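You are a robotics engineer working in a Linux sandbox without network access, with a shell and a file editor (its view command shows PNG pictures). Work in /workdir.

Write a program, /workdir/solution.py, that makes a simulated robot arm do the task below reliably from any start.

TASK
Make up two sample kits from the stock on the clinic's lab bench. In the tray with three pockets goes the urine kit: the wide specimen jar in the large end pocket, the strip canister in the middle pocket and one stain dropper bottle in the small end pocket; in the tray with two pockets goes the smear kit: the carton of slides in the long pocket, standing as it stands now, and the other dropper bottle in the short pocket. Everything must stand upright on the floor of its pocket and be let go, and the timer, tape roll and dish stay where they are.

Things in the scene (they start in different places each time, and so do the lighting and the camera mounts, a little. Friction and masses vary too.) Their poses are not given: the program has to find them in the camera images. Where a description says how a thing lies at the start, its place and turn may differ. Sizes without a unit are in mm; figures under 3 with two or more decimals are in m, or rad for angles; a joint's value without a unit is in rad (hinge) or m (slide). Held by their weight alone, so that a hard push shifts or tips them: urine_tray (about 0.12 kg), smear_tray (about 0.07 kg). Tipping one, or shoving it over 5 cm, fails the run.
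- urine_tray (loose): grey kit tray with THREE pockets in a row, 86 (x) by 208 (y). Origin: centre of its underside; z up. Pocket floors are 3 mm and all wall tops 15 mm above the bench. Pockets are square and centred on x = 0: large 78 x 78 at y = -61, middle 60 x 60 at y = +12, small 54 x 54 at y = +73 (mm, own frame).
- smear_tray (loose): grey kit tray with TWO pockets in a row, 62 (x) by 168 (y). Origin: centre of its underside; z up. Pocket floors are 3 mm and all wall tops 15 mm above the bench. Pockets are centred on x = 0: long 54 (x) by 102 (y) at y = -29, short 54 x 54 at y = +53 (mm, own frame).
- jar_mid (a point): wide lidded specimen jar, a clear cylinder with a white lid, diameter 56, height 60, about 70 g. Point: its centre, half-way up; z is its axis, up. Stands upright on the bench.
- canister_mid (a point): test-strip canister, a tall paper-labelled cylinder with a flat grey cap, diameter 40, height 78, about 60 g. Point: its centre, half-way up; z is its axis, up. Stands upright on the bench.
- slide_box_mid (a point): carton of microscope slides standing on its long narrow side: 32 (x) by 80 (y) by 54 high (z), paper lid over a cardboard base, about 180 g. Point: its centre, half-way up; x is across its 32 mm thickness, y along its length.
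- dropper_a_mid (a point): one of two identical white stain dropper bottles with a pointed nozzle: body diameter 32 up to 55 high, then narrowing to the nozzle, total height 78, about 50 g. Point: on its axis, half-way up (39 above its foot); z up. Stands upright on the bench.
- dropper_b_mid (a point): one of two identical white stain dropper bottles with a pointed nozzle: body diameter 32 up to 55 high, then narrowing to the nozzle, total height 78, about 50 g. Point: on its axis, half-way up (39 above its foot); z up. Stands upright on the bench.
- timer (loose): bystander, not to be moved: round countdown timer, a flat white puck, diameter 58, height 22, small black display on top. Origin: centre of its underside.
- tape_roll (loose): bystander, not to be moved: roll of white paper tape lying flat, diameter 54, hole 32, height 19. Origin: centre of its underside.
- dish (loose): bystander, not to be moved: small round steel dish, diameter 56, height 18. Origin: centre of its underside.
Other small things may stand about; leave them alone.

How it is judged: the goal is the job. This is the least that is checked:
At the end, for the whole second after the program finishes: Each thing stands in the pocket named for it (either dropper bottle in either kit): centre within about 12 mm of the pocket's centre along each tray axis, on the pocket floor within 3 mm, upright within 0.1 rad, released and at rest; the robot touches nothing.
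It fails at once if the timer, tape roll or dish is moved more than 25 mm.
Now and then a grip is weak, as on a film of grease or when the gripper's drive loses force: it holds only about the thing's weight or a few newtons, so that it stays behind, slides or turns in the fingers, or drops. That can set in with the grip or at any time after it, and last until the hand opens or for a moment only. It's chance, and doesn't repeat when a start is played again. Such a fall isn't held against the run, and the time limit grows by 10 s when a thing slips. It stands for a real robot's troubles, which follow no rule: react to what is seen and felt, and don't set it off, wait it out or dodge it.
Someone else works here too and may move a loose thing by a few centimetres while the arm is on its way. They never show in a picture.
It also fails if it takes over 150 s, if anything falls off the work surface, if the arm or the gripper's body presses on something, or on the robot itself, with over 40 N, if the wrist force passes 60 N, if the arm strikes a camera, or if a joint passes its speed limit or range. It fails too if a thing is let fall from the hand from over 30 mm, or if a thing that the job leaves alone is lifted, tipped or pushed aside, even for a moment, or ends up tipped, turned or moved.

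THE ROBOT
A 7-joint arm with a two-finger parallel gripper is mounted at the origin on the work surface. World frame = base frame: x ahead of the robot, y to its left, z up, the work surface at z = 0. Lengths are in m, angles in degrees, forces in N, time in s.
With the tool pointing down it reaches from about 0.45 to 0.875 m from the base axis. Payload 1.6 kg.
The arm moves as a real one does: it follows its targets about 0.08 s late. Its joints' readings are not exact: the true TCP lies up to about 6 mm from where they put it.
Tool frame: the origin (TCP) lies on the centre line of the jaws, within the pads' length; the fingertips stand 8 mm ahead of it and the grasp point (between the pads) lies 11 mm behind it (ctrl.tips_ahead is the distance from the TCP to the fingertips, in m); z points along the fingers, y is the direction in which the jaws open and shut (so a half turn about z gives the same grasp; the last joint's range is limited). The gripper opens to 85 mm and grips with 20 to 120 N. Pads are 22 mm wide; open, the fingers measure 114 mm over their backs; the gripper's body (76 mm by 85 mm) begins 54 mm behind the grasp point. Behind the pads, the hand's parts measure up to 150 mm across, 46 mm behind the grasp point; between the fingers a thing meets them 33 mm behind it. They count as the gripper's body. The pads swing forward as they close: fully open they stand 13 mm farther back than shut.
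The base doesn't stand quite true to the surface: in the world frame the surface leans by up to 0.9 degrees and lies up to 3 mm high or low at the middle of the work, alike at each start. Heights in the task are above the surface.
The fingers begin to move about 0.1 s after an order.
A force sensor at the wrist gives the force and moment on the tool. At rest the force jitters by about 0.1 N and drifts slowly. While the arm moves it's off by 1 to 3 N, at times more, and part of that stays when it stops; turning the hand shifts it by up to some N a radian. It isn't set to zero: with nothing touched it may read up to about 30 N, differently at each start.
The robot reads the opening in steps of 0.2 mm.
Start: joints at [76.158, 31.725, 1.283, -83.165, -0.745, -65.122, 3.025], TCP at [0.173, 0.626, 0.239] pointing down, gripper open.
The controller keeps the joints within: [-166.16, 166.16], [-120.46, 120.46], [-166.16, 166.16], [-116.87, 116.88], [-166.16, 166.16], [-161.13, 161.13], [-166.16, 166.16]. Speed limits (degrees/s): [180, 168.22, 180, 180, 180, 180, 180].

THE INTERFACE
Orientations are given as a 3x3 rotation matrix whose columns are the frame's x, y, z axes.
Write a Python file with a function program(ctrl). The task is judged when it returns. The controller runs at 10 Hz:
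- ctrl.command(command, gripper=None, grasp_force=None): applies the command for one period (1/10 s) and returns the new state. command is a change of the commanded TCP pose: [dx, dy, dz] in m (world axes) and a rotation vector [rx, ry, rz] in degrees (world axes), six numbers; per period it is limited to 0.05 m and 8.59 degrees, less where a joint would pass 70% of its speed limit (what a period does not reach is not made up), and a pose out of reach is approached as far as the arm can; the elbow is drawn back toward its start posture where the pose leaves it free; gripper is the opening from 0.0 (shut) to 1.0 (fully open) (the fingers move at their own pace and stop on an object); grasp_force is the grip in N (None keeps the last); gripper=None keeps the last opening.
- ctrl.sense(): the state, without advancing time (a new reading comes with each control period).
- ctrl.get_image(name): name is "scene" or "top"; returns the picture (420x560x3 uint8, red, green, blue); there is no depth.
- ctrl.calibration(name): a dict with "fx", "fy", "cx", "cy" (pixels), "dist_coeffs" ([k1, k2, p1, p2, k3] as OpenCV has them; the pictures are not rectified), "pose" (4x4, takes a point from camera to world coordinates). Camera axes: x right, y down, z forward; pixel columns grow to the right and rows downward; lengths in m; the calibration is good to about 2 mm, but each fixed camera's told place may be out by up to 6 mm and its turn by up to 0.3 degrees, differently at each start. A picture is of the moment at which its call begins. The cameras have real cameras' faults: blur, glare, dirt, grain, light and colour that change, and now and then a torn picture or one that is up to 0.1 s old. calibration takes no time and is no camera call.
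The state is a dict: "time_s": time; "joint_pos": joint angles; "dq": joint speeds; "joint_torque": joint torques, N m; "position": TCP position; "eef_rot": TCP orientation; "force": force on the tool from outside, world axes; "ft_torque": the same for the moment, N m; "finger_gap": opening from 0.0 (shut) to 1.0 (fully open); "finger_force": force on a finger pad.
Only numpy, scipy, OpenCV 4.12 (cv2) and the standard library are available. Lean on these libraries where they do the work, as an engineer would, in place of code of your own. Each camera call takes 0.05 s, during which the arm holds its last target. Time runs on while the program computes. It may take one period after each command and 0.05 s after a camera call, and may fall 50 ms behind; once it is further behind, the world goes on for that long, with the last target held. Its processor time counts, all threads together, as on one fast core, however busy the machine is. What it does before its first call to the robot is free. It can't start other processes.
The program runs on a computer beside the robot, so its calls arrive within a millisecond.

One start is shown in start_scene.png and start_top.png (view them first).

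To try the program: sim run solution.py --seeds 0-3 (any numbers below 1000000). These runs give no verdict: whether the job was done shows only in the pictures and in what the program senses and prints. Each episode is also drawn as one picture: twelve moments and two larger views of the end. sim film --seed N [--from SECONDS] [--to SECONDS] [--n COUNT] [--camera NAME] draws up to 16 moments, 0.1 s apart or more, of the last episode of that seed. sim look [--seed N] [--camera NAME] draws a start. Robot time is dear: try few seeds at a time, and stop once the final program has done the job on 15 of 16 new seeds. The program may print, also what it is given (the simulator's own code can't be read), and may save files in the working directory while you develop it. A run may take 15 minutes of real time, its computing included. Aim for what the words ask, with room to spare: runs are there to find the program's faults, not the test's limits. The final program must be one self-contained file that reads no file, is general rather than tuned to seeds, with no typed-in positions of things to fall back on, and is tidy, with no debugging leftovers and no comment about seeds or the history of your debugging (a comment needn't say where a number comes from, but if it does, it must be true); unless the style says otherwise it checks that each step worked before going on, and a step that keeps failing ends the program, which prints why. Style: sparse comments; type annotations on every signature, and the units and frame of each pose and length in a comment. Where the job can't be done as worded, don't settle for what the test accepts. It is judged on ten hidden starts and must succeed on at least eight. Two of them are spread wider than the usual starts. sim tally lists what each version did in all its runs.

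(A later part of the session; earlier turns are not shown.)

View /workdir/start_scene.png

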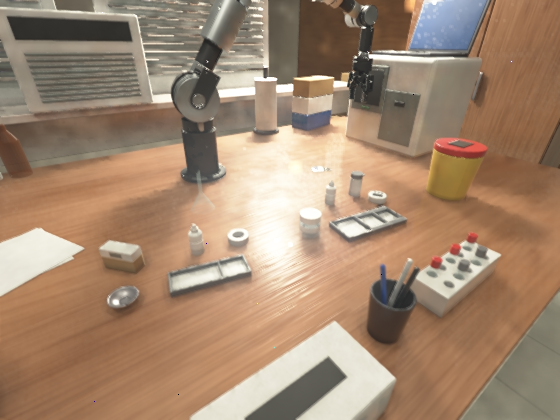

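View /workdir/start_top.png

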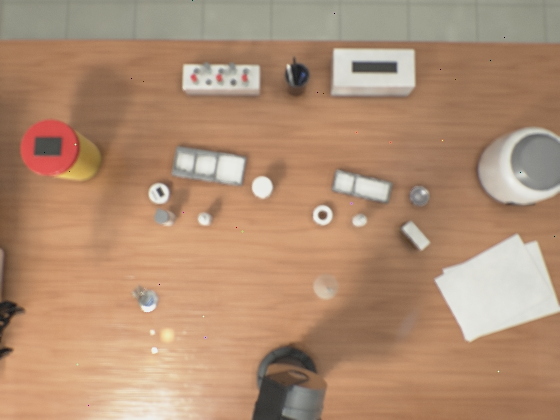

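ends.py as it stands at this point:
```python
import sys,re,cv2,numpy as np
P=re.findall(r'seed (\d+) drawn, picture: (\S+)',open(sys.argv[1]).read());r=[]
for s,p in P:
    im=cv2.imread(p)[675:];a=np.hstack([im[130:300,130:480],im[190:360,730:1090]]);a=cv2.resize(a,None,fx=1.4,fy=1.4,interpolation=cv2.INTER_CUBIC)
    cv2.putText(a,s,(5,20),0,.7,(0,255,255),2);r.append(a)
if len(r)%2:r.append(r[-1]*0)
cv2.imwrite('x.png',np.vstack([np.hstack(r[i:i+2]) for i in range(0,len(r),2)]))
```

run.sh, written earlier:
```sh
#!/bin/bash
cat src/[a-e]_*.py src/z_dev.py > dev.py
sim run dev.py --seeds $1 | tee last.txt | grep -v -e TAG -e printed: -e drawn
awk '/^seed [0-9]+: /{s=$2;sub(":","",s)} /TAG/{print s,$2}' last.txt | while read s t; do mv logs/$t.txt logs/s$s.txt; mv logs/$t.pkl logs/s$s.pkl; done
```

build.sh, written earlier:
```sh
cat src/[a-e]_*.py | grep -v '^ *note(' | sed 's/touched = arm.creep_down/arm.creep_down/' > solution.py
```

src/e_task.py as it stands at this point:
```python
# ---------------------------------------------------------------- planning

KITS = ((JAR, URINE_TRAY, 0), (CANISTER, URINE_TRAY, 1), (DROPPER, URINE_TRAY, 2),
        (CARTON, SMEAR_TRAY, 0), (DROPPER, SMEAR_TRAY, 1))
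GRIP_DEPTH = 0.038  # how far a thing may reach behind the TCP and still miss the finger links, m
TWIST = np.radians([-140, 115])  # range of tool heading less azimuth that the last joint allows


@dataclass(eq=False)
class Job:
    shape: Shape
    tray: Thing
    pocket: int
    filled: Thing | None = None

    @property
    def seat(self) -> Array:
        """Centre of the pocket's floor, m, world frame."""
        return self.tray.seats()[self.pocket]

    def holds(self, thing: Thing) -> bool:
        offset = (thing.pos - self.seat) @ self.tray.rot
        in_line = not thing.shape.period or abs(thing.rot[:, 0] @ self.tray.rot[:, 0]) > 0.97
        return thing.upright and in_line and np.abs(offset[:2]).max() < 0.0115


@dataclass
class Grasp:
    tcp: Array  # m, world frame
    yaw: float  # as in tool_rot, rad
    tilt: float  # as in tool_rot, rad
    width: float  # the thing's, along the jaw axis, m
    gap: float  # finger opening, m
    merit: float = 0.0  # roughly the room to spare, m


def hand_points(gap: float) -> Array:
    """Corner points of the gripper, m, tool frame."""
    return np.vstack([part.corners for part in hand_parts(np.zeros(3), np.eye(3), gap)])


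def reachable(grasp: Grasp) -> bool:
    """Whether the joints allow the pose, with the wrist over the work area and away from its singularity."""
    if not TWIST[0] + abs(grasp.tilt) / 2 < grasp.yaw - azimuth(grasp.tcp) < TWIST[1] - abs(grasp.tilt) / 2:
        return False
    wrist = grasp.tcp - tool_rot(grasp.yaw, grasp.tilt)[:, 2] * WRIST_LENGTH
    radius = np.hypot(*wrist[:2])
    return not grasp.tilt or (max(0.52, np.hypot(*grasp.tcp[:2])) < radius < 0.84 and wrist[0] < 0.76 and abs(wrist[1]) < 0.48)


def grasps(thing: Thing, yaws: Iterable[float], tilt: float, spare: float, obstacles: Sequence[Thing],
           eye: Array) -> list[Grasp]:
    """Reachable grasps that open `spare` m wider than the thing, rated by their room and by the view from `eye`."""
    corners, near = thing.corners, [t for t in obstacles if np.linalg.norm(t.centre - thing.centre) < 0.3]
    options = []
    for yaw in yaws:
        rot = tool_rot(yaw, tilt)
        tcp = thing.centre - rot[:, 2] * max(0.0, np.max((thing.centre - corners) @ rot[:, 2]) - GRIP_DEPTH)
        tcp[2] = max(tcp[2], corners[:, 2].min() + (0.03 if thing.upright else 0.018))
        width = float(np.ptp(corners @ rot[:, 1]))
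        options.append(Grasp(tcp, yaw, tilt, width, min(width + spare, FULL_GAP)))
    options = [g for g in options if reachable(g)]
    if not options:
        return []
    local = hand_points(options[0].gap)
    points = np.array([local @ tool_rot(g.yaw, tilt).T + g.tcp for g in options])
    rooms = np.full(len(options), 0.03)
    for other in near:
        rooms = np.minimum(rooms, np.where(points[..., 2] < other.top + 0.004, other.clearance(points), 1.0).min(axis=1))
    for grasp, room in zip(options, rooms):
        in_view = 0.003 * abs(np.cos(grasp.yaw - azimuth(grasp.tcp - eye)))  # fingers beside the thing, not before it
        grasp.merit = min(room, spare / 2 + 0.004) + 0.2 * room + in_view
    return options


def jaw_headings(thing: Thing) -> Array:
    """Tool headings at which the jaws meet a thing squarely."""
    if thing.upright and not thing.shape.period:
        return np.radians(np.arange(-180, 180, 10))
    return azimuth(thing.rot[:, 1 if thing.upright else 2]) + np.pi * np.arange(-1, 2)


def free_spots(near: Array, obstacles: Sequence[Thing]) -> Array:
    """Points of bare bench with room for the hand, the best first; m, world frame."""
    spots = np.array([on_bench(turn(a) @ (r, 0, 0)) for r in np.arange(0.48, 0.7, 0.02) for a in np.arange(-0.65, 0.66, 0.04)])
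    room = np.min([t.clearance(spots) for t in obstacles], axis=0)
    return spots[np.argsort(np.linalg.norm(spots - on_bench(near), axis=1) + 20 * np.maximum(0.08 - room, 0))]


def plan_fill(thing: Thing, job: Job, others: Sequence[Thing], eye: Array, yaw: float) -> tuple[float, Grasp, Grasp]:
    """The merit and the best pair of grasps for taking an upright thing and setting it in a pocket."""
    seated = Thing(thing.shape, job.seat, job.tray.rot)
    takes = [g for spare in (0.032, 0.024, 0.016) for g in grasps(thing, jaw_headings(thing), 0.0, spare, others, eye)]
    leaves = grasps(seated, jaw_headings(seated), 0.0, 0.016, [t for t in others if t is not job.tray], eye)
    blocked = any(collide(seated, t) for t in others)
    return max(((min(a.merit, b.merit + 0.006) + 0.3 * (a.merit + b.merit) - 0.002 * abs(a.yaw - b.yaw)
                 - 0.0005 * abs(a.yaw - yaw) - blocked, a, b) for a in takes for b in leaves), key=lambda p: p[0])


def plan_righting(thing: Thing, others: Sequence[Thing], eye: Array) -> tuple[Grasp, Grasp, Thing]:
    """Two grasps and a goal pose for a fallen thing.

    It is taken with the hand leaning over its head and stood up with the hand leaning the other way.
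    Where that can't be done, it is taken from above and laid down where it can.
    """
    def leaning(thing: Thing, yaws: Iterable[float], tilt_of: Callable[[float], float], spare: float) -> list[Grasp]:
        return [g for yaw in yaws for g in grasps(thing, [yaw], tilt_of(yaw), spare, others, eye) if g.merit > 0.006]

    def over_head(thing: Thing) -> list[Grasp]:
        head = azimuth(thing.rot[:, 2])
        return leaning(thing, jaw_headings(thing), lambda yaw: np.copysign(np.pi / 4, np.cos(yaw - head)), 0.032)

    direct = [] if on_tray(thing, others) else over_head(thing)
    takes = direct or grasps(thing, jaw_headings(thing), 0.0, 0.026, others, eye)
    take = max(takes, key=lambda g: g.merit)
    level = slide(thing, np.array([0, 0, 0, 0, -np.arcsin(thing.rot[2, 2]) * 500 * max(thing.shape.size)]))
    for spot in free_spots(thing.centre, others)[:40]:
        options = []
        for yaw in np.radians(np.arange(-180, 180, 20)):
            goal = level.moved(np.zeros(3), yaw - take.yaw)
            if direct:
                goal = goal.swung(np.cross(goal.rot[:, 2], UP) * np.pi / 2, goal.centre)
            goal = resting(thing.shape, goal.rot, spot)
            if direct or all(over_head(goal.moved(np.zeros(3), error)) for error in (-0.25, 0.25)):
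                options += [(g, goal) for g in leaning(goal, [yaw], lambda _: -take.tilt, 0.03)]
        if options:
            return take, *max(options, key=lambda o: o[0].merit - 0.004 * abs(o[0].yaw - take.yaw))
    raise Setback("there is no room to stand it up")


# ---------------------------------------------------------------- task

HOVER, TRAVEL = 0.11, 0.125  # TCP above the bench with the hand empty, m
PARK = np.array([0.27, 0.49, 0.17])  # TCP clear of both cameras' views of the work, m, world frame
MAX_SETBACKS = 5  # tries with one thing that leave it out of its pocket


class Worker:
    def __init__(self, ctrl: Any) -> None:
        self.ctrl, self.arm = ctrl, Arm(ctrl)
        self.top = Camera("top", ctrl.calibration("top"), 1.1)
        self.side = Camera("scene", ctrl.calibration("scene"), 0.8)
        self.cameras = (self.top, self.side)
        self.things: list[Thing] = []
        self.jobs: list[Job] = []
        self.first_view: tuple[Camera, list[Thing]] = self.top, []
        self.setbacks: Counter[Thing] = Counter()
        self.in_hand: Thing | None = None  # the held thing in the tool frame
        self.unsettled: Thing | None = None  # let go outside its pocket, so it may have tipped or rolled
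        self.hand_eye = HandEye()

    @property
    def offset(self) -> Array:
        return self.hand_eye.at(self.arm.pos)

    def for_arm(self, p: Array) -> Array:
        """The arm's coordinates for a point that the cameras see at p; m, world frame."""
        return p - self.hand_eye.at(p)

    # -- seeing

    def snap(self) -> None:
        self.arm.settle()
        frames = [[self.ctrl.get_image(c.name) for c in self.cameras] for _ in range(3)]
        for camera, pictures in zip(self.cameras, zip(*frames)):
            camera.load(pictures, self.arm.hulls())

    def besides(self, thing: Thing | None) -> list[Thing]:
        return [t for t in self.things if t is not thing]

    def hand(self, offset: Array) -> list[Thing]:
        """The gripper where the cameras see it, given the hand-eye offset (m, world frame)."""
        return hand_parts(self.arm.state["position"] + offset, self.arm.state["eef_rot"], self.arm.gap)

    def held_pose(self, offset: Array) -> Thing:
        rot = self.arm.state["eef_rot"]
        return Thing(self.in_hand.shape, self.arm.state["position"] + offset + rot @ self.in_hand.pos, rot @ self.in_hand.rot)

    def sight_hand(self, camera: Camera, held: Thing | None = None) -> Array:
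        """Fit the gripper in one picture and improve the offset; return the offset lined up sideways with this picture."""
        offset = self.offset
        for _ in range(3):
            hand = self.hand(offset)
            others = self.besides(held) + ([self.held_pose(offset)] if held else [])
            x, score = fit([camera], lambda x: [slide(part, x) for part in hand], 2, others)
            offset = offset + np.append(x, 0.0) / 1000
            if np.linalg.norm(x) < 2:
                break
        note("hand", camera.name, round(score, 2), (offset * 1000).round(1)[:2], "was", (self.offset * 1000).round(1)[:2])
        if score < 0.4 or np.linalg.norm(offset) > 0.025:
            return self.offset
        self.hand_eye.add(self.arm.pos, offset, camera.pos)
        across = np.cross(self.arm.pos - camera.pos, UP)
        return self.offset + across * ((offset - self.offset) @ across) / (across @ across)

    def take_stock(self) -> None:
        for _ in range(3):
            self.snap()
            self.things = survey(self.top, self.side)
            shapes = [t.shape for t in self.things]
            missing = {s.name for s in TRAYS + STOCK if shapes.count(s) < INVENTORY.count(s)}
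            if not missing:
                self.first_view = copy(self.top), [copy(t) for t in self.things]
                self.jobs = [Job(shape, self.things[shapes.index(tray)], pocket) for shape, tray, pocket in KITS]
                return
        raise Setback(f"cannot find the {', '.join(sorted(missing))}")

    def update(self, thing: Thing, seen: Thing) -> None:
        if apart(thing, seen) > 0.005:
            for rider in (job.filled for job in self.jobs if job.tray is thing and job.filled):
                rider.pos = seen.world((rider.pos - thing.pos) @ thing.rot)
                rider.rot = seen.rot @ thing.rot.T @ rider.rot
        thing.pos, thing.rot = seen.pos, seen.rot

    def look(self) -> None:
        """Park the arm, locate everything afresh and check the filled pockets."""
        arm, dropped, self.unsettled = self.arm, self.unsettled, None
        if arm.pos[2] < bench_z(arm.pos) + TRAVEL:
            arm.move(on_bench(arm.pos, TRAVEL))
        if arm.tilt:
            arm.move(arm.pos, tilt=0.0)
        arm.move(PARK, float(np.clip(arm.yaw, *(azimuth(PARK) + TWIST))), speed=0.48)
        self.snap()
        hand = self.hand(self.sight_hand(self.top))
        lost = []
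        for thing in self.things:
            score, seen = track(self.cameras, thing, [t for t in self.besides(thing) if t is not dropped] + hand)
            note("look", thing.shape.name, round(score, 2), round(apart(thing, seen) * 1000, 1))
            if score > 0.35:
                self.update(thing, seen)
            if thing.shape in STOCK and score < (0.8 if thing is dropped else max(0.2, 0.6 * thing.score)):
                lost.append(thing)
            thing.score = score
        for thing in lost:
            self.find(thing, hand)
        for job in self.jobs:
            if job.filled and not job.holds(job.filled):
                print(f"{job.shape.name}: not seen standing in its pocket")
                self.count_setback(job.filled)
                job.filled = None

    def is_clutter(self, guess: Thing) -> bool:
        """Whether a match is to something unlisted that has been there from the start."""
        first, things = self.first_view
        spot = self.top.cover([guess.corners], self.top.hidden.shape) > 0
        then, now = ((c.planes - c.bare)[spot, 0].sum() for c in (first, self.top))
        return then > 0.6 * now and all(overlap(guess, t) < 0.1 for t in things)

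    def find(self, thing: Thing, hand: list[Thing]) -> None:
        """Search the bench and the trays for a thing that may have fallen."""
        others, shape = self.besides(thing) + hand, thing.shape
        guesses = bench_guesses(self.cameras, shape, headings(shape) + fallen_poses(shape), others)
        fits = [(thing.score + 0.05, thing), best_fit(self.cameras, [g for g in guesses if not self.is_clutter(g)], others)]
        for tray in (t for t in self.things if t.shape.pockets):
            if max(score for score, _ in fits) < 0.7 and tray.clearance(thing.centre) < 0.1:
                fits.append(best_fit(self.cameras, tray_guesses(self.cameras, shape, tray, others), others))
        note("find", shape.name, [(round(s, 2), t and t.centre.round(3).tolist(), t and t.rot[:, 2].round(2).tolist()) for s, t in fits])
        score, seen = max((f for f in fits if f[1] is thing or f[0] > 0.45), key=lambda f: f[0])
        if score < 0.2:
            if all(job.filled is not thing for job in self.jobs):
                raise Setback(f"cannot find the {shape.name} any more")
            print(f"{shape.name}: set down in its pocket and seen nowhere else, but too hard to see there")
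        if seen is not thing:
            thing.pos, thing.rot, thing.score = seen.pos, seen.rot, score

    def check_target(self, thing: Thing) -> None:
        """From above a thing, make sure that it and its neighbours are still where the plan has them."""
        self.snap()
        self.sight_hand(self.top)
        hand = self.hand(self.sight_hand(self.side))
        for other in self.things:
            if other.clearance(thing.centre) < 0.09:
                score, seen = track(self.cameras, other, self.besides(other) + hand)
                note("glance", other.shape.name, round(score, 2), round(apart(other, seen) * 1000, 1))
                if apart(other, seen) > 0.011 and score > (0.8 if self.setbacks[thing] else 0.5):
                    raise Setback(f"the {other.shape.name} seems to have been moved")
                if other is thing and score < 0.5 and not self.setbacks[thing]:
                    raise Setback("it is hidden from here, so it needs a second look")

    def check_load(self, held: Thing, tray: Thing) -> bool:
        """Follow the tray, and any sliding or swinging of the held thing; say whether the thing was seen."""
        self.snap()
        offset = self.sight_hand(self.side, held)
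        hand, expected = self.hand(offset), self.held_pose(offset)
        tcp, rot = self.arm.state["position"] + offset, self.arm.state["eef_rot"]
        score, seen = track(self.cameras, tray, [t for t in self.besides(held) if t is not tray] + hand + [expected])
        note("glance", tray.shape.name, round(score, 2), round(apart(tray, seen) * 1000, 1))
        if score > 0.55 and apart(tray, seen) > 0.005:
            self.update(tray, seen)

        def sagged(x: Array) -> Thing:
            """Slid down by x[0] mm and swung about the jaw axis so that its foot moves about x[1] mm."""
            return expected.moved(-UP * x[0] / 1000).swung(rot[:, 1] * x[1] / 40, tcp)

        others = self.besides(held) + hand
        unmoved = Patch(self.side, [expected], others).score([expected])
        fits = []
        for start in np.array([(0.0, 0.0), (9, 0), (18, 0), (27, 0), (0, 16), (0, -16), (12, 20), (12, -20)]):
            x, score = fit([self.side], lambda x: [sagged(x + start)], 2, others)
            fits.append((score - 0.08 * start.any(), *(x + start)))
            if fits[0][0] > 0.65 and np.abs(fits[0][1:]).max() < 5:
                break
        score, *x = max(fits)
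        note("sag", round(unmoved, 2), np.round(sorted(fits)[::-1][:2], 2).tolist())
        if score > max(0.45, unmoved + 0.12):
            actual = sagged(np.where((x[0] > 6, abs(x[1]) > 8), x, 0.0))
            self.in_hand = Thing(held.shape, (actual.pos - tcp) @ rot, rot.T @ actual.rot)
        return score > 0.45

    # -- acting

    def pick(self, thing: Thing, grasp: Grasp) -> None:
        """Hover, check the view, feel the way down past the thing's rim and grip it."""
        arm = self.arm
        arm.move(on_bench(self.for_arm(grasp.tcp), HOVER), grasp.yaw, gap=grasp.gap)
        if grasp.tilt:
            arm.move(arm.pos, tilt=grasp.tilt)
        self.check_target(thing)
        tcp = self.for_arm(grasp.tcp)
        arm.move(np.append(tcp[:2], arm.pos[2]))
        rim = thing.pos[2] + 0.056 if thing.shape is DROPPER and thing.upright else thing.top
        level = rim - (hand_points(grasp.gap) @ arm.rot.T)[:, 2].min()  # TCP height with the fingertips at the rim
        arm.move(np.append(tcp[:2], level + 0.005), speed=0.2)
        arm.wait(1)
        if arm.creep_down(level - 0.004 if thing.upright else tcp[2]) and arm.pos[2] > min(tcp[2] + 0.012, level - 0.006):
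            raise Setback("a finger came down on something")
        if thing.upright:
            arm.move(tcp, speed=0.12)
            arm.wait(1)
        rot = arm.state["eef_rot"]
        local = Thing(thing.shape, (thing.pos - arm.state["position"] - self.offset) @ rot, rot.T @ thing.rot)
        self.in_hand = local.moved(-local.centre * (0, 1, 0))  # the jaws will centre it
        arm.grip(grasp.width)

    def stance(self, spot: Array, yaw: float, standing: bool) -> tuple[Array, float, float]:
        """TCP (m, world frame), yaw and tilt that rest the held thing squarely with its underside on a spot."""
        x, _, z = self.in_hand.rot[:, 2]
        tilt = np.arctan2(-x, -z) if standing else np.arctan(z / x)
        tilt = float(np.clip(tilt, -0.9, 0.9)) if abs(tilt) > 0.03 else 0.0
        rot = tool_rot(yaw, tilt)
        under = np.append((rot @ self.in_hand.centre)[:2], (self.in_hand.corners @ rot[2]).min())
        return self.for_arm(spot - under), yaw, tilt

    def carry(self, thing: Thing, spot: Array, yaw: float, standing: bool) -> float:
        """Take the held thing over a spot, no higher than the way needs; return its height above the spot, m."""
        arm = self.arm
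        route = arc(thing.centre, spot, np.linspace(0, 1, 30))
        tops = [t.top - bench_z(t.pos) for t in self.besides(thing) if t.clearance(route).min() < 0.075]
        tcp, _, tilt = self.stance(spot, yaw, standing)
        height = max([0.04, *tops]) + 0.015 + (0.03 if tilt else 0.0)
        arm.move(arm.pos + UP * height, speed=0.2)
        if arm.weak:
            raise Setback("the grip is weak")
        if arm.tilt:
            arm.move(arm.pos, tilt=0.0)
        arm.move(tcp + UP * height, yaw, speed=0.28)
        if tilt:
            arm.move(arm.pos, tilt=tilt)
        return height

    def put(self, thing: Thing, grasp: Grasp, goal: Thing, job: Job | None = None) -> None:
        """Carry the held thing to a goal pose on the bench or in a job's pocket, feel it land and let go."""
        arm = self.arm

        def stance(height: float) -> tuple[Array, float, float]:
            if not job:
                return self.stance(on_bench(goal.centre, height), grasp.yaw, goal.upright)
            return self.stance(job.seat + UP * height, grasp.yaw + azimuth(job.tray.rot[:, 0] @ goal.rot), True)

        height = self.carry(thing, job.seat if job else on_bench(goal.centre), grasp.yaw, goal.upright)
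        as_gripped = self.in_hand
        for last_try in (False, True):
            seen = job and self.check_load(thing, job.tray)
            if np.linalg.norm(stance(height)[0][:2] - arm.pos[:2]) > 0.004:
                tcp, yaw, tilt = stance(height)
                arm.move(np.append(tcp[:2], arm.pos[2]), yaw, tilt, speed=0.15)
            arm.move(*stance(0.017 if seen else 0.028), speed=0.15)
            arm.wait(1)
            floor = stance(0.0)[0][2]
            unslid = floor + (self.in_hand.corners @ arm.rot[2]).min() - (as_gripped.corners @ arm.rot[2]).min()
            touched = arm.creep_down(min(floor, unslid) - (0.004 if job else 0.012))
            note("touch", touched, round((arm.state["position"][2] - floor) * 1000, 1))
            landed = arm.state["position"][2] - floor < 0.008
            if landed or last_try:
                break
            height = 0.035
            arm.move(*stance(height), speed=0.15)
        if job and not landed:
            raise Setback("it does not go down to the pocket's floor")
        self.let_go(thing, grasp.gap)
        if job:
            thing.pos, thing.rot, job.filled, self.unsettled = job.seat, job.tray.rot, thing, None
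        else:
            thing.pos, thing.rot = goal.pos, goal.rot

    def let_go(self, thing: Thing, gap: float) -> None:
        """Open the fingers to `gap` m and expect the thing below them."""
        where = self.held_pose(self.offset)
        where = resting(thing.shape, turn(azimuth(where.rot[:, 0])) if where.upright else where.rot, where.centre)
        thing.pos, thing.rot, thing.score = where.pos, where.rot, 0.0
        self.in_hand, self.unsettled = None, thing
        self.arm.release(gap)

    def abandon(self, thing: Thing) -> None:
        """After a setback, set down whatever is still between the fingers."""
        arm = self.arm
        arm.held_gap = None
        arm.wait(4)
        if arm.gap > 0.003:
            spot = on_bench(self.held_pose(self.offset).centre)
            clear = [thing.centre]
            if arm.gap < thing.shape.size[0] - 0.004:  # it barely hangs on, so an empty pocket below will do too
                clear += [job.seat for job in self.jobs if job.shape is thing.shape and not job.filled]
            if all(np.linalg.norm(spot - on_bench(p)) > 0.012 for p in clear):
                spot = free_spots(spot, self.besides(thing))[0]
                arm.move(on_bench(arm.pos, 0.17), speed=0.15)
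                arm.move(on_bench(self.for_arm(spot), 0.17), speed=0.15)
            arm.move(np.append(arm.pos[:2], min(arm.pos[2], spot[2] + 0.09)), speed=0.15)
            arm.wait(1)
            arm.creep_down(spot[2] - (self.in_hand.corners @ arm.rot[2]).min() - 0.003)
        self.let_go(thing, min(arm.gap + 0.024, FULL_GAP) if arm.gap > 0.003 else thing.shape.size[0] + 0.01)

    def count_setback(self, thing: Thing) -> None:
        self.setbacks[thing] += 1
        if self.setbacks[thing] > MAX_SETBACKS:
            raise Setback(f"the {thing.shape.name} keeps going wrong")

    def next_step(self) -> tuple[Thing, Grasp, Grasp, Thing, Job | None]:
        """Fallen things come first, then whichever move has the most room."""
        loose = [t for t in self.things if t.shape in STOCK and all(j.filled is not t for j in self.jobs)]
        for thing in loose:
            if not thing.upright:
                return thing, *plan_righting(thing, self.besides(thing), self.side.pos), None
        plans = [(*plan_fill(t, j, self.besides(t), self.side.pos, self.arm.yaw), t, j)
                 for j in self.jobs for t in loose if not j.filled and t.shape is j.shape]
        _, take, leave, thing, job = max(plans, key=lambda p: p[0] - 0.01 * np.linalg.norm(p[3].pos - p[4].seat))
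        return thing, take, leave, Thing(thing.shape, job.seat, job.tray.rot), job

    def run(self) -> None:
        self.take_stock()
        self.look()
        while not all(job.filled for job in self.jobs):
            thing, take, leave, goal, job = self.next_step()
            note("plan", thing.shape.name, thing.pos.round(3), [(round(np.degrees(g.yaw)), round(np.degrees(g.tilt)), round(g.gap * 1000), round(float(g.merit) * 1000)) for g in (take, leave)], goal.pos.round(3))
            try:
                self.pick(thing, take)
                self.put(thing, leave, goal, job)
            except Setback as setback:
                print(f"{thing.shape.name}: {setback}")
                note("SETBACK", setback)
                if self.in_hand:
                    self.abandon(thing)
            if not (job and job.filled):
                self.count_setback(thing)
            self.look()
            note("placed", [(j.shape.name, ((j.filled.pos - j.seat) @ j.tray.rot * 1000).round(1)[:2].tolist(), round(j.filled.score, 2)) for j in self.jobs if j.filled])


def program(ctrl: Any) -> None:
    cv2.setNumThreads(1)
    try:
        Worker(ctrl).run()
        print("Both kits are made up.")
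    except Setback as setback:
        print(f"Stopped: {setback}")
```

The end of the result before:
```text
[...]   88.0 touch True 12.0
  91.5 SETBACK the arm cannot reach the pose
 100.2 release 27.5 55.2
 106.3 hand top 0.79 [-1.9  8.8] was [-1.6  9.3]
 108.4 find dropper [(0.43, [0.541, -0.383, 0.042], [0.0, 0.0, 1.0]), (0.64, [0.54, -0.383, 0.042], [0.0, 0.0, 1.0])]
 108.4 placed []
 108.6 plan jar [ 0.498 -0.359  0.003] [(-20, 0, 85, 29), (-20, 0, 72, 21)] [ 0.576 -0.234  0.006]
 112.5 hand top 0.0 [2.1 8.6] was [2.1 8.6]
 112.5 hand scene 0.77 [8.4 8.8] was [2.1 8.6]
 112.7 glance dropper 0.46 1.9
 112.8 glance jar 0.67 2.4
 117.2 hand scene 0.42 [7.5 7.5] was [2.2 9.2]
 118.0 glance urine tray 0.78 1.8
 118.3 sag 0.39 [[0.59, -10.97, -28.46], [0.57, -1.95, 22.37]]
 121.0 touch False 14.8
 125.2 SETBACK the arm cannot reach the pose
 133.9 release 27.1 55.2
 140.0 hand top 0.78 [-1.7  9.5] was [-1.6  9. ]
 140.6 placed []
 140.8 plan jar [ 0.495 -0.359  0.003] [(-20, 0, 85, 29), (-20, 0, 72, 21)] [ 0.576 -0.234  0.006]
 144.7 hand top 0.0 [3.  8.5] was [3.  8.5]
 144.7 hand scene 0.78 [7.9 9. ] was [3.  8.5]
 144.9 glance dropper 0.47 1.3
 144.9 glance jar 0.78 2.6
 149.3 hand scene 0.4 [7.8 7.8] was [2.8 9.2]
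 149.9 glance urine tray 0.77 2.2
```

```bash
cd /workdir && ls *.py; grep -h ' sag ' logs/s*.txt | awk '{print}' | wc -l; for f in logs/s*.txt; do grep ' sag ' $f | sed "s|^|$f |"; done | tr -d '[],' | awk '{ if (($6>6 || $7>8 || $7<-8 || $6<-6) ) print}' | cut -c1-120
cat > v123.py <<'E'
import pickle,cv2,numpy as np
d=pickle.load(open('logs/s123.pkl','rb'))
ims=[]
for i,s in enumerate(d['snaps']):
    print(i,round(s['state']['time_s'],1),s['state']['position'].round(3))
for i in (5,6,9):
    s=d['snaps'][i]; ims.append(cv2.resize(s['scene'][170:330,120:300,::-1],None,fx=3.5,fy=3.5,interpolation=cv2.INTER_CUBIC))
cv2.imwrite('x.png',np.hstack(ims))
E
python3 v123.py
```

View /workdir/x.png

```text
an.py
avg.py
chan.py
dev.py
ends.py
grab.py
hv.py
inj.py
kin.py
mont.py
mont2.py
probe.py
probe2.py
probe_t.py
show.py
solution.py
t10.py
t11.py
t12.py
t2.py
t3.py
t4.py
t5.py
t6.py
t7.py
t8.py
t9.py
tv.py
114
logs/s123.txt   22.0 sag 0.35 0.53 -2.53 22.45 0.51 -8.22 -27.55
logs/s123.txt   25.3 sag 0.0 0.1 -10.78 2.1 0.05 -6.42 14.69
logs/s123.txt   51.7 sag 0.38 0.57 -8.22 -27.66 0.54 -3.31 22.09
logs/s123.txt   85.3 sag 0.37 0.55 -7.28 -27.55 0.54 -2.38 22.17
logs/s123.txt  118.3 sag 0.39 0.59 -10.97 -28.46 0.57 -1.95 22.37
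logs/s15.txt   37.9 sag 0.6 -2.95 13.62 0.54 -5.87 1.41
logs/s30.txt   75.5 sag 0.26 0.77 11.41 1.85 0.71 11.86 1.3
logs/s34.txt   25.2 sag 0.62 0.78 7.2 1.39 0.74 6.87 -22.9
logs/s6.txt   70.2 sag 0.6 -3.52 7.6 0.37 -4.35 8.33 0.35 -0.94 5.46 0.16 8.86 0.62
logs/s8.txt   13.5 sag 0.75 -0.83 1.29
logs/s8.txt   27.0 sag 0.8 -0.64 -0.25
logs/s8.txt   40.9 sag 0.81 0.5 0.93
logs/s8.txt   54.4 sag 0.77 1.31 -2.06
0 0.2 [0.173 0.626 0.239]
1 5.0 [0.27  0.49  0.171]
2 8.6 [ 0.465 -0.119  0.115]
3 12.2 [0.27  0.491 0.171]
4 15.9 [ 0.482 -0.127  0.115]
5 20.7 [ 0.576 -0.243  0.128]
6 24.3 [ 0.575 -0.243  0.071]
7 41.1 [0.271 0.49  0.17 ]
8 45.5 [ 0.415 -0.339  0.114]
9 50.4 [ 0.574 -0.242  0.126]
10 72.4 [0.268 0.492 0.17 ]
11 78.9 [ 0.503 -0.363  0.113]
12 84.0 [ 0.573 -0.241  0.127]
13 106.0 [0.268 0.492 0.17 ]
14 112.2 [ 0.496 -0.366  0.113]
15 117.0 [ 0.572 -0.242  0.128]
16 139.7 [0.268 0.492 0.17 ]
17 144.4 [ 0.493 -0.366  0.113]
18 149.0 [ 0.572 -0.242  0.128]
```

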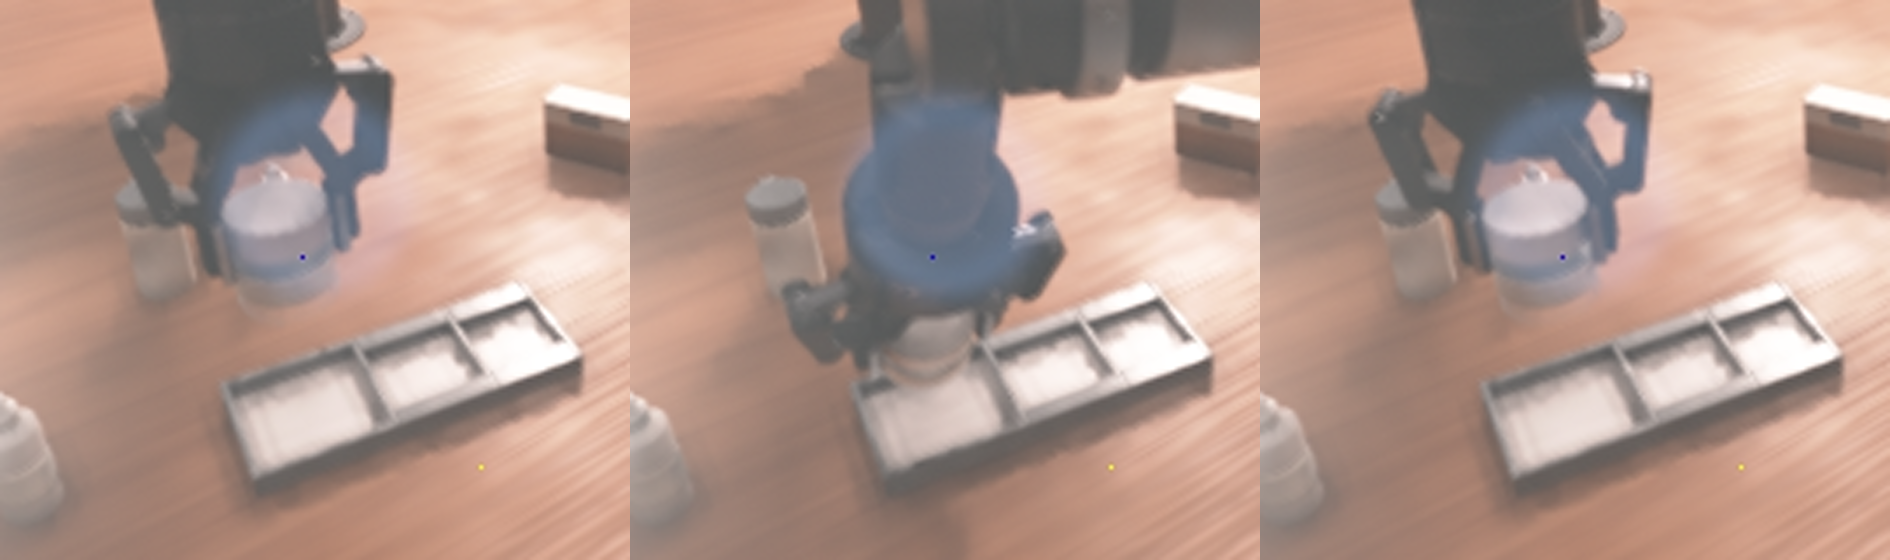

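```bash
cd /workdir && python3 - <<'E'
p='src/e_task.py'; s=open(p).read()
old='''        if score > max(0.45, unmoved + 0.12):
            actual = sagged(np.where((x[0] > 6, abs(x[1]) > 8), x, 0.0))
            self.in_hand = Thing(held.shape, (actual.pos - tcp) @ rot, rot.T @ actual.rot)
        return score > 0.45
'''
new='''        changed = np.array([x[0] > 6, abs(x[1]) > 8])
        # Glare can mimic a change, so believe only a clear match, and none that has the thing sliding up.
        if changed.any() and x[0] > -5 and score > max(0.8 if self.setbacks[held] else 0.68, unmoved + 0.12):
            actual = sagged(changed * x)
            self.in_hand = Thing(held.shape, (actual.pos - tcp) @ rot, rot.T @ actual.rot)
            return True
        return score > 0.45 and not changed.any()
'''
assert old in s; s=s.replace(old,new)
old='''            return self.stance(job.seat + UP * height, grasp.yaw + azimuth(job.tray.rot[:, 0] @ goal.rot), True)
'''
new='''            tcp, yaw, tilt = self.stance(job.seat + UP * height, grasp.yaw + azimuth(job.tray.rot[:, 0] @ goal.rot), True)
            if tilt and not reachable(Grasp(tcp, yaw, tilt, grasp.width, grasp.gap)):
                raise Setback("it has swung further than the hand can make up for")
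            return tcp, yaw, tilt
'''
assert old in s; s=s.replace(old,new)
old='''                arm.move(on_bench(self.for_arm(spot), 0.17), speed=0.15)
'''
new=old+'''                arm.settle()
'''
assert old in s; s=s.replace(old,new)
open(p,'w').write(s)
E
grep -h ' sag ' logs/s*.txt | tr -d '[],' | awk 'NF==9||NF==6{print $3,$4}' | sort -n | awk '{printf "%s/%s ",$1,$2}'; echo
./run.sh 123; grep -v ' look ' logs/s123.txt | grep -e sag -e touch -e SETB -e placed -e find| cut -c1-220
```

```text
0.0/0.1 0.21/0.22 0.26/0.77 0.35/0.53 0.37/0.55 0.38/0.57 0.39/0.59 0.42/0.53 0.43/0.47 0.44/0.5 0.47/0.48 0.47/0.48 0.48/0.5 0.48/0.62 0.52/0.54 0.53/0.54 0.55/0.76 0.56/0.61 0.56/0.61 0.56/0.65 0.57/0.59 0.57/0.62 0.59/0.66 0.61/0.67 0.61/0.77 0.62/0.64 0.62/0.66 0.62/0.71 0.62/0.77 0.62/0.78 0.63/0.64 0.63/0.67 0.63/0.68 0.63/0.69 0.63/0.71 0.64/0.71 0.65/0.66 0.65/0.69 0.65/0.71 0.65/0.76 0.66/0.66 0.66/0.78 0.67/0.7 0.67/0.72 0.68/0.75 0.69/0.82 0.7/0.71 0.7/0.77 0.71/0.78 0.72/0.78 0.72/0.82 0.73/0.75 0.74/0.74 0.74/0.82 0.75/0.75 0.75/0.8 0.76/0.77 0.76/0.79 0.76/0.79 0.77/0.78 0.77/0.81 0.78/0.8 0.78/0.82 0.79/0.79 0.79/0.8 0.79/0.83 0.82/0.83 0.82/0.83 0.82/0.84 0.82/0.85 0.83/0.83 0.83/0.83 0.84/0.84 0.85/0.85 0.85/0.85 
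seed 123: ran (113.63 s, 30.73 s of it while the program computed)
  peaks (forces smoothed over 0.04 s; joint_speed as a share of its limit): {'wrist_N': 20.72, 'joint_speed': 0.65}; upsets: ['jar was moved 18 mm at 7.7 s']
    jar: the jar seems to have been moved
    Both kits are made up.
1 run
   9.9 SETBACK the jar seems to have been moved
  13.5 placed []
  22.4 sag 0.34 [[0.5, -1.6, 22.23], [0.49, -3.81, 20.96]]
  25.6 touch True 2.2
  31.0 placed [('jar', [-0.5, 1.6], 0.52)]
  39.8 sag 0.35 [[0.36, -0.07, -4.11], [0.35, 1.47, -3.43]]
  43.0 touch True 2.1
  48.1 placed [('jar', [-0.4, 1.7], 0.59), ('dropper', [-0.1, -0.1], 0.2)]
  57.1 sag 0.69 [[0.71, 2.75, -0.23]]
  59.5 touch True 1.8
  69.1 find dropper [(0.23, [0.597, -0.102, 0.045], [0.0, 0.0, 1.0]), (0.09, [0.776, -0.368, 0.041], [0.0, 0.0, 1.0]), (0.18, [0.591, -0.098, 0.045], [0.0, 0.0, 1.0])]
  69.1 placed [('jar', [-0.3, 1.6], 0.61), ('canister', [4.0, 1.8], 0.5), ('dropper', [0.1, -0.3], 0.18)]
  77.2 sag 0.44 [[0.46, 2.35, -0.53], [0.43, 2.08, 0.13]]
  79.1 touch True 2.6
  88.2 find dropper [(0.23, [0.597, -0.102, 0.045], [0.0, 0.0, 1.0]), (0.11, [0.777, -0.368, 0.041], [0.0, 0.0, 1.0]), (0.19, [0.597, -0.093, 0.03], [-0.95, -0.02, 0.31])]
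  88.2 placed [('jar', [-0.5, 1.6], 0.61), ('canister', [4.1, 1.7], 0.46), ('dropper', [0.1, -0.3], 0.18), ('carton', [1.6, -3.7], 0.81)]
 100.1 sag 0.64 [[0.66, 2.4, -0.83]]
 102.6 touch True 1.4
 112.3 find dropper [(0.22, [0.597, -0.102, 0.045], [0.0, 0.0, 1.0]), (0.1, [0.778, -0.368, 0.041], [0.0, 0.0, 1.0]), (0.14, [0.594, -0.093, 0.029], [-0.95, -0.02, 0.31])]
 112.3 placed [('jar', [-0.5, 1.6], 0.61), ('canister', [4.1, 1.8], 0.44), ('dropper', [0.1, -0.3], 0.17), ('carton', [1.6, -3.8], 0.8), ('dropper', [2.0, -2.9], 0.39)]
```

```bash
cd /workdir && bash build.sh && sim run solution.py --seeds 128-135 | tee f128.txt | grep -v drawn; cat last.txt f128.txt > both.txt; python3 ends.py both.txt
```

View /workdir/x.png

```text
seed 128: ran (127.79 s, 16.99 s of it while the program computed)
  peaks (forces smoothed over 0.04 s; joint_speed as a share of its limit): {'wrist_N': 15.58, 'joint_speed': 0.27}
  printed:
    jar: the grip is weak
    canister: the grip is weak
    Both kits are made up.
seed 129: ran (86.34 s, 10.14 s of it while the program computed)
  peaks (forces smoothed over 0.04 s; joint_speed as a share of its limit): {'wrist_N': 16.96, 'joint_speed': 0.46}
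  printed:
    Both kits are made up.
seed 130: ran (102.28 s, 12.38 s of it while the program computed)
  peaks (forces smoothed over 0.04 s; joint_speed as a share of its limit): {'wrist_N': 18.7, 'joint_speed': 0.44}; upsets: ['jar was moved 34 mm at 7.3 s']
  printed:
    jar: the jar seems to have been moved
    dropper: it is hidden from here, so it needs a second look
    Both kits are made up.
seed 131: ran (81.12 s, 9.02 s of it while the program computed)
  peaks (forces smoothed over 0.04 s; joint_speed as a share of its limit): {'wrist_N': 18.89, 'joint_speed': 0.45}
  printed:
    Both kits are made up.
seed 132: ran (84.95 s, 10.85 s of it while the program computed)
  peaks (forces smoothed over 0.04 s; joint_speed as a share of its limit): {'wrist_N': 19.97, 'joint_speed': 0.46}
  printed:
    Both kits are made up.
seed 133: ran (84.67 s, 10.57 s of it while the program computed)
  peaks (forces smoothed over 0.04 s; joint_speed as a share of its limit): {'wrist_N': 21.26, 'joint_speed': 0.54}; upsets: ['jar was moved 21 mm at 20.5 s']
  printed:
    Both kits are made up.
seed 134: ran (86.73 s, 13.93 s of it while the program computed)
  peaks (forces smoothed over 0.04 s; joint_speed as a share of its limit): {'wrist_N': 15.62, 'joint_speed': 0.36}; upsets: ['jar was moved 31 mm at 7.6 s']
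  printed:
    Both kits are made up.
seed 135: ran (90.47 s, 15.17 s of it while the program computed)
  peaks (forces smoothed over 0.04 s; joint_speed as a share of its limit): {'wrist_N': 19.52, 'joint_speed': 0.52}
  printed:
    Both kits are made up.
8 run
```

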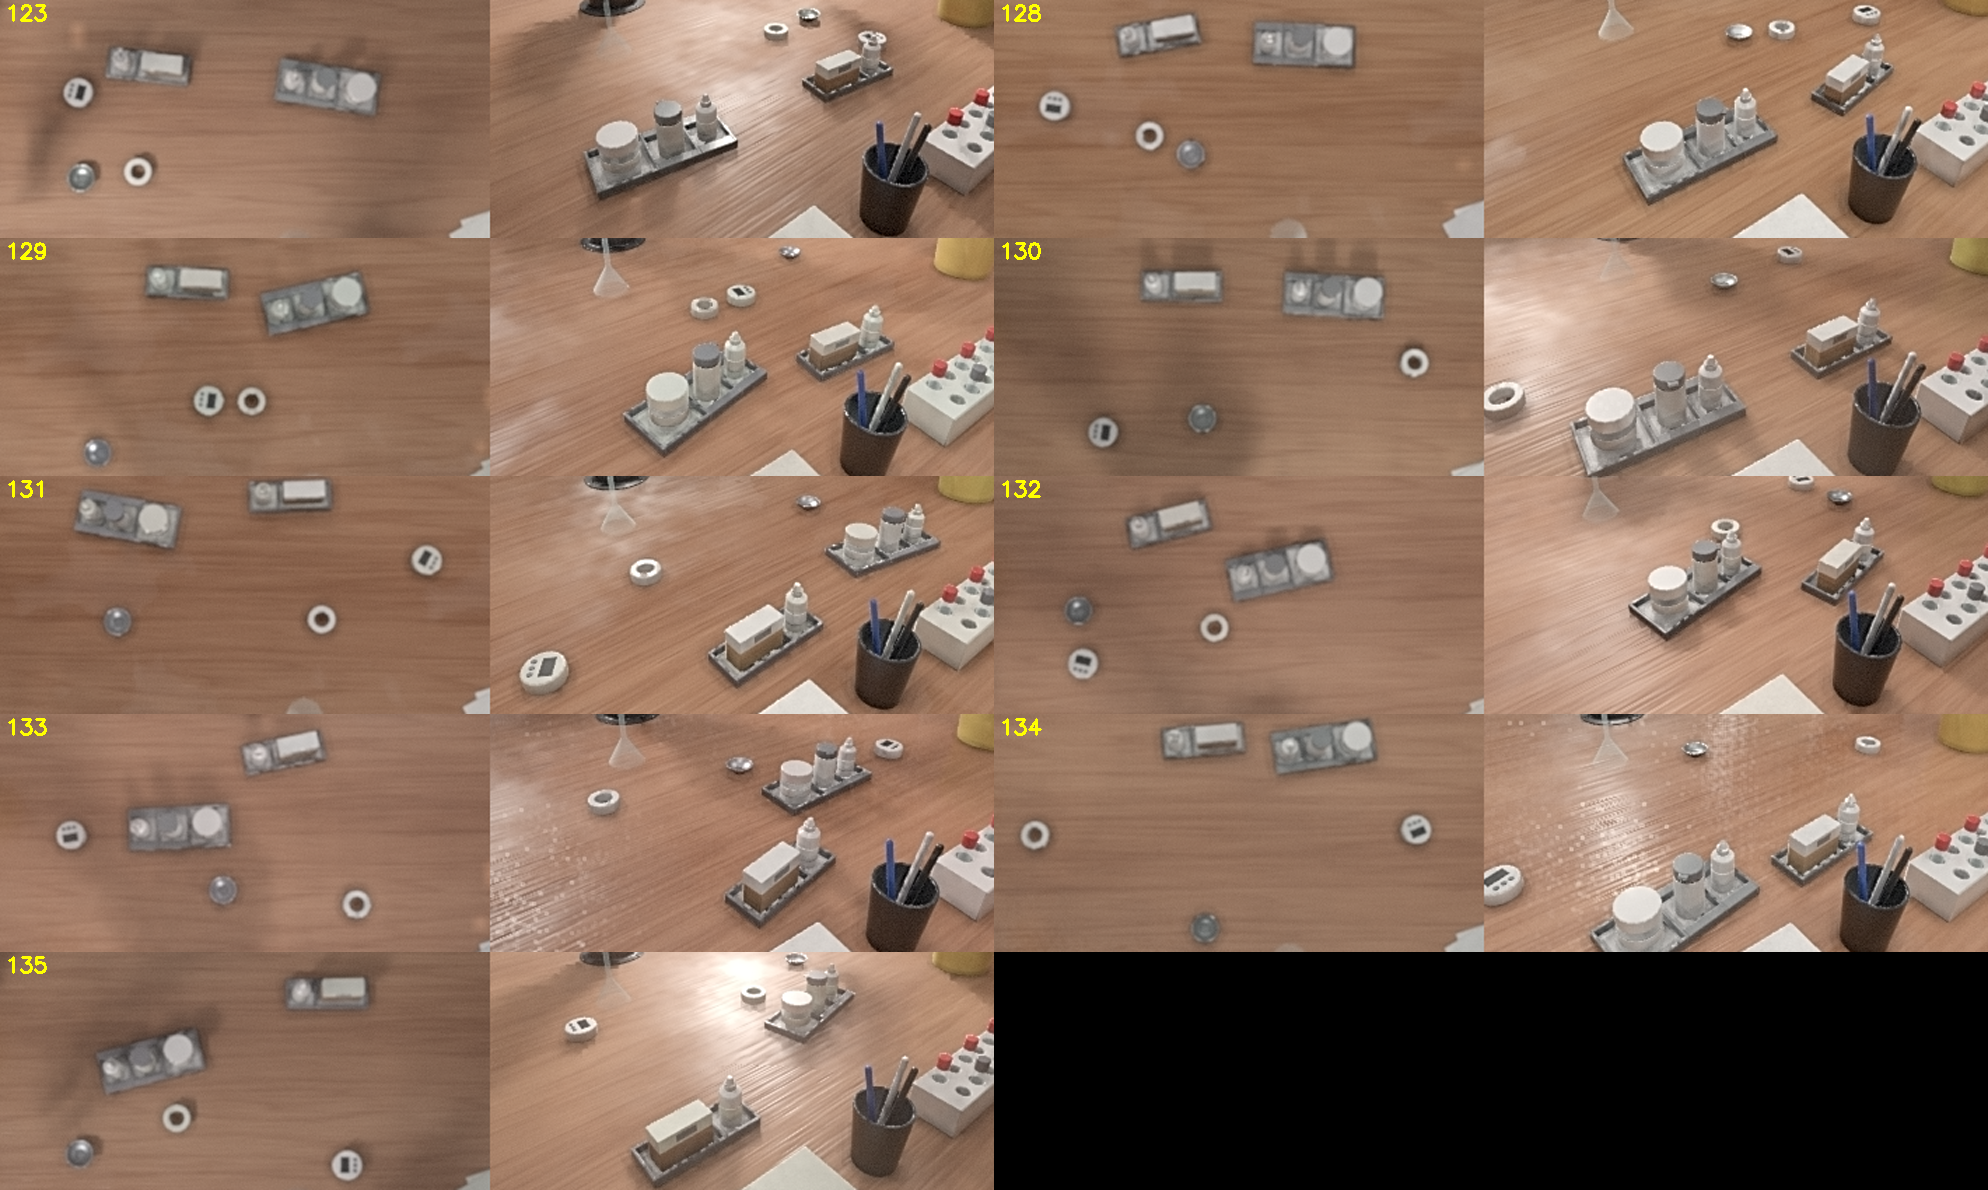

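```bash
cd /workdir && sim run solution.py --seeds 136-143 | tee f136.txt | grep -v drawn; python3 ends.py f136.txt
```

View /workdir/x.png

```text
seed 136: ran (82.48 s, 9.88 s of it while the program computed)
  peaks (forces smoothed over 0.04 s; joint_speed as a share of its limit): {'wrist_N': 17.5, 'joint_speed': 0.5}; upsets: ['jar was moved 29 mm at 6.7 s']
  printed:
    dropper: the jar seems to have been moved
    Both kits are made up.
seed 137: ran (82.15 s, 9.95 s of it while the program computed)
  peaks (forces smoothed over 0.04 s; joint_speed as a share of its limit): {'wrist_N': 16.53, 'joint_speed': 0.52}; upsets: ['jar was moved 26 mm at 7.6 s']
  printed:
    Both kits are made up.
seed 138: ran (90.97 s, 8.67 s of it while the program computed)
  peaks (forces smoothed over 0.04 s; joint_speed as a share of its limit): {'wrist_N': 15.2, 'joint_speed': 0.67}
  printed:
    canister: it slipped in the fingers
    Both kits are made up.
seed 139: ran (84.56 s, 11.96 s of it while the program computed)
  peaks (forces smoothed over 0.04 s; joint_speed as a share of its limit): {'wrist_N': 17.7, 'joint_speed': 0.41}
  printed:
    Both kits are made up.
seed 140: ran (104.69 s, 17.09 s of it while the program computed)
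  peaks (forces smoothed over 0.04 s; joint_speed as a share of its limit): {'wrist_N': 22.98, 'joint_speed': 0.64}; upsets: ['jar was moved 17 mm at 7.9 s']
  printed:
    canister: it slipped in the fingers
    carton: it slipped in the fingers
    Both kits are made up.
seed 141: ran (96.49 s, 13.19 s of it while the program computed)
  peaks (forces smoothed over 0.04 s; joint_speed as a share of its limit): {'wrist_N': 21.5, 'joint_speed': 0.3}; upsets: ['jar was moved 33 mm at 34.0 s']
  printed:
    jar: the jar seems to have been moved
    canister: it is hidden from here, so it needs a second look
    Both kits are made up.
seed 142: ran (89.76 s, 11.66 s of it while the program computed)
  peaks (forces smoothed over 0.04 s; joint_speed as a share of its limit): {'wrist_N': 17.34, 'joint_speed': 0.43}
  printed:
    Both kits are made up.
seed 143: ran (98.83 s, 14.33 s of it while the program computed)
  peaks (forces smoothed over 0.04 s; joint_speed as a share of its limit): {'wrist_N': 19.1, 'joint_speed': 0.47}
  printed:
    canister: it slipped in the fingers
    Both kits are made up.
8 run
```

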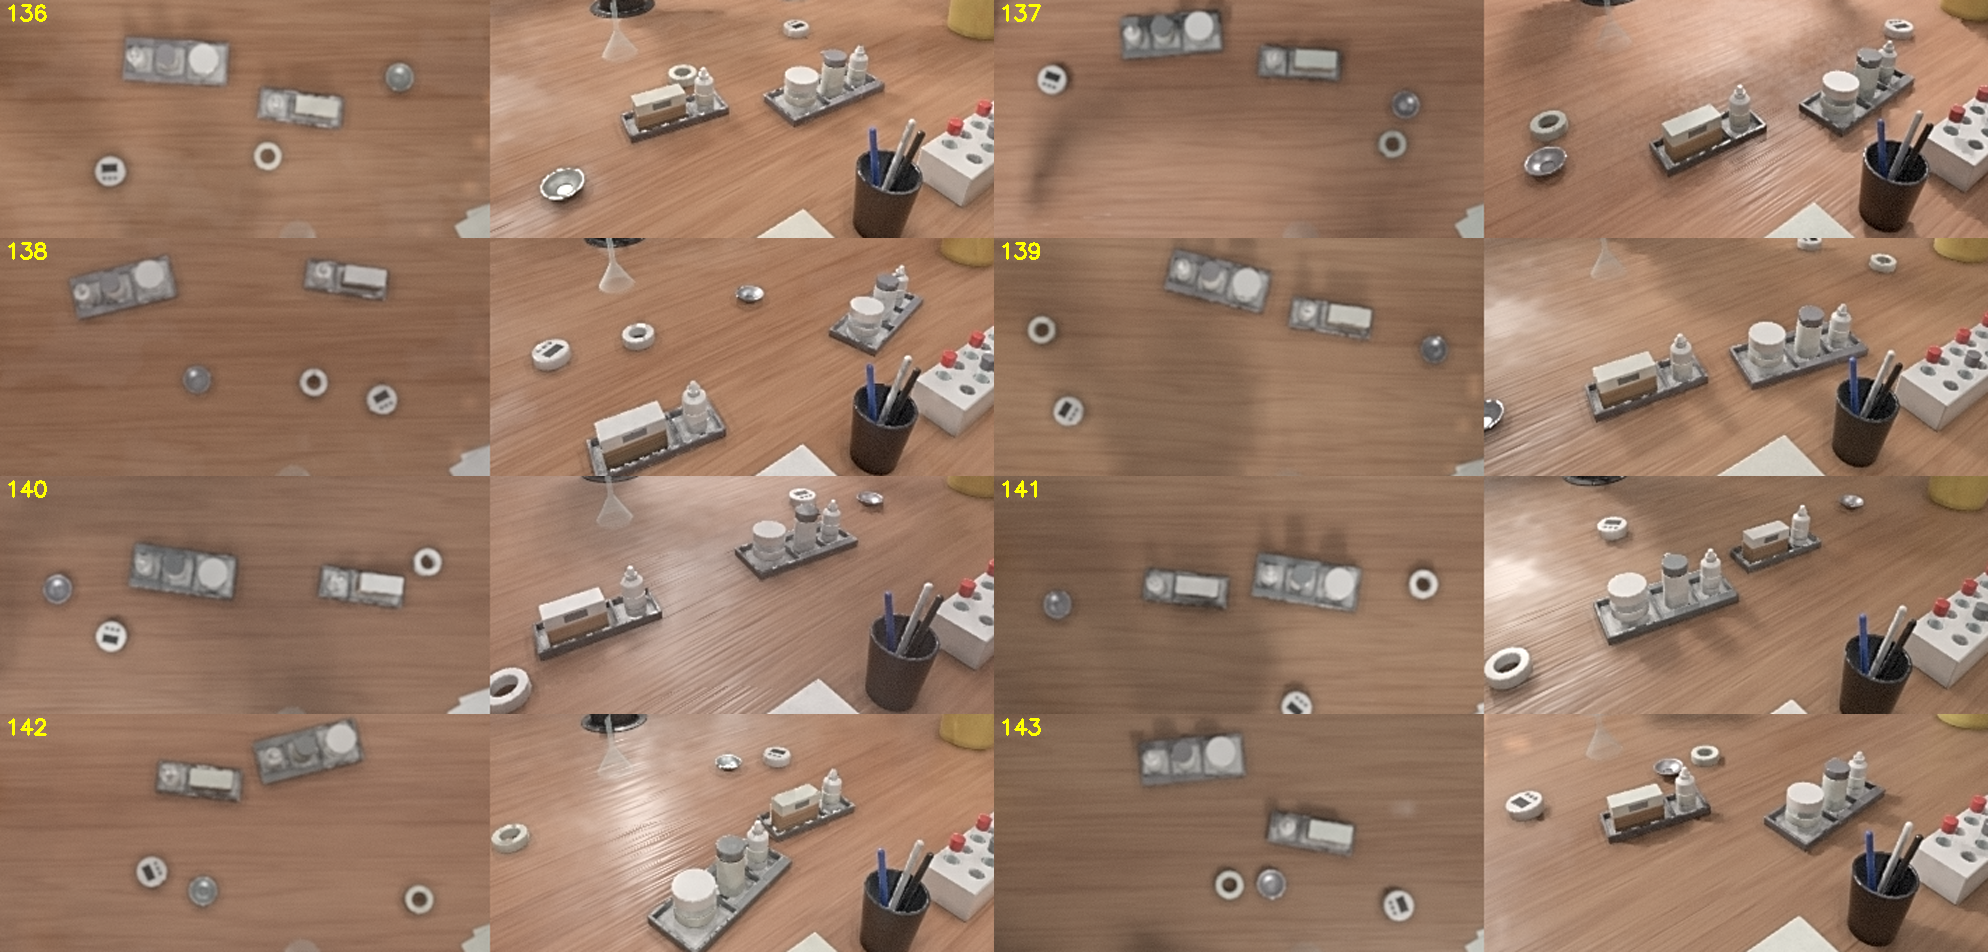

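```bash
cd /workdir && grep -n -i -E 'note\(|seed|open\(|pickle|debug' solution.py; python3 -m py_compile solution.py && wc -l solution.py; sim tally | tail -25
```

```text
1153 solution.py
versions 1-19: 90 runs
version 20, tipdev17.py: 1 runs, on seeds 17; peak wrist force 4 N, highest fall 0 mm, largest shift of a thing to be left alone 0 mm
version 21, tipdev19.py: 1 runs, on seeds 19; peak wrist force 12 N, highest fall 6 mm, largest shift of a thing to be left alone 0 mm
version 22, tipdev17.py: 1 runs, on seeds 17; peak wrist force 12 N, highest fall 3 mm, largest shift of a thing to be left alone 0 mm
version 23, dev.py: 8 runs, on seeds 24-31; peak wrist force 26 N, highest fall 0 mm, largest shift of a thing to be left alone 0 mm
version 24, dev.py: 8 runs, on seeds 25,28,32-37; peak wrist force 28 N, highest fall 0 mm, largest shift of a thing to be left alone 0 mm
version 25, inj.py: 1 runs, on seeds 38; peak wrist force 27 N, highest fall 0 mm, largest shift of a thing to be left alone 0 mm
version 26, solution.py: 16 runs, on seeds 100-115; peak wrist force 32 N, highest fall 27 mm, largest shift of a thing to be left alone 0 mm
version 27, solution.py: 9 runs, on seeds 110,120-127; peak wrist force 30 N, highest fall 2 mm, largest shift of a thing to be left alone 0 mm
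version 28, inj.py: 1 runs, on seeds 39; peak wrist force 29 N, highest fall 0 mm, largest shift of a thing to be left alone 0 mm
version 29, dev.py: 1 runs, on seeds 123; peak wrist force 14 N, highest fall 3 mm, largest shift of a thing to be left alone 0 mm
version 30, dev.py: 1 runs, on seeds 123; peak wrist force 21 N, highest fall 0 mm, largest shift of a thing to be left alone 0 mm
version 31, solution.py as it stands: 16 runs, on seeds 128-143; peak wrist force 23 N, highest fall 0 mm, largest shift of a thing to be left alone 0 mm
```

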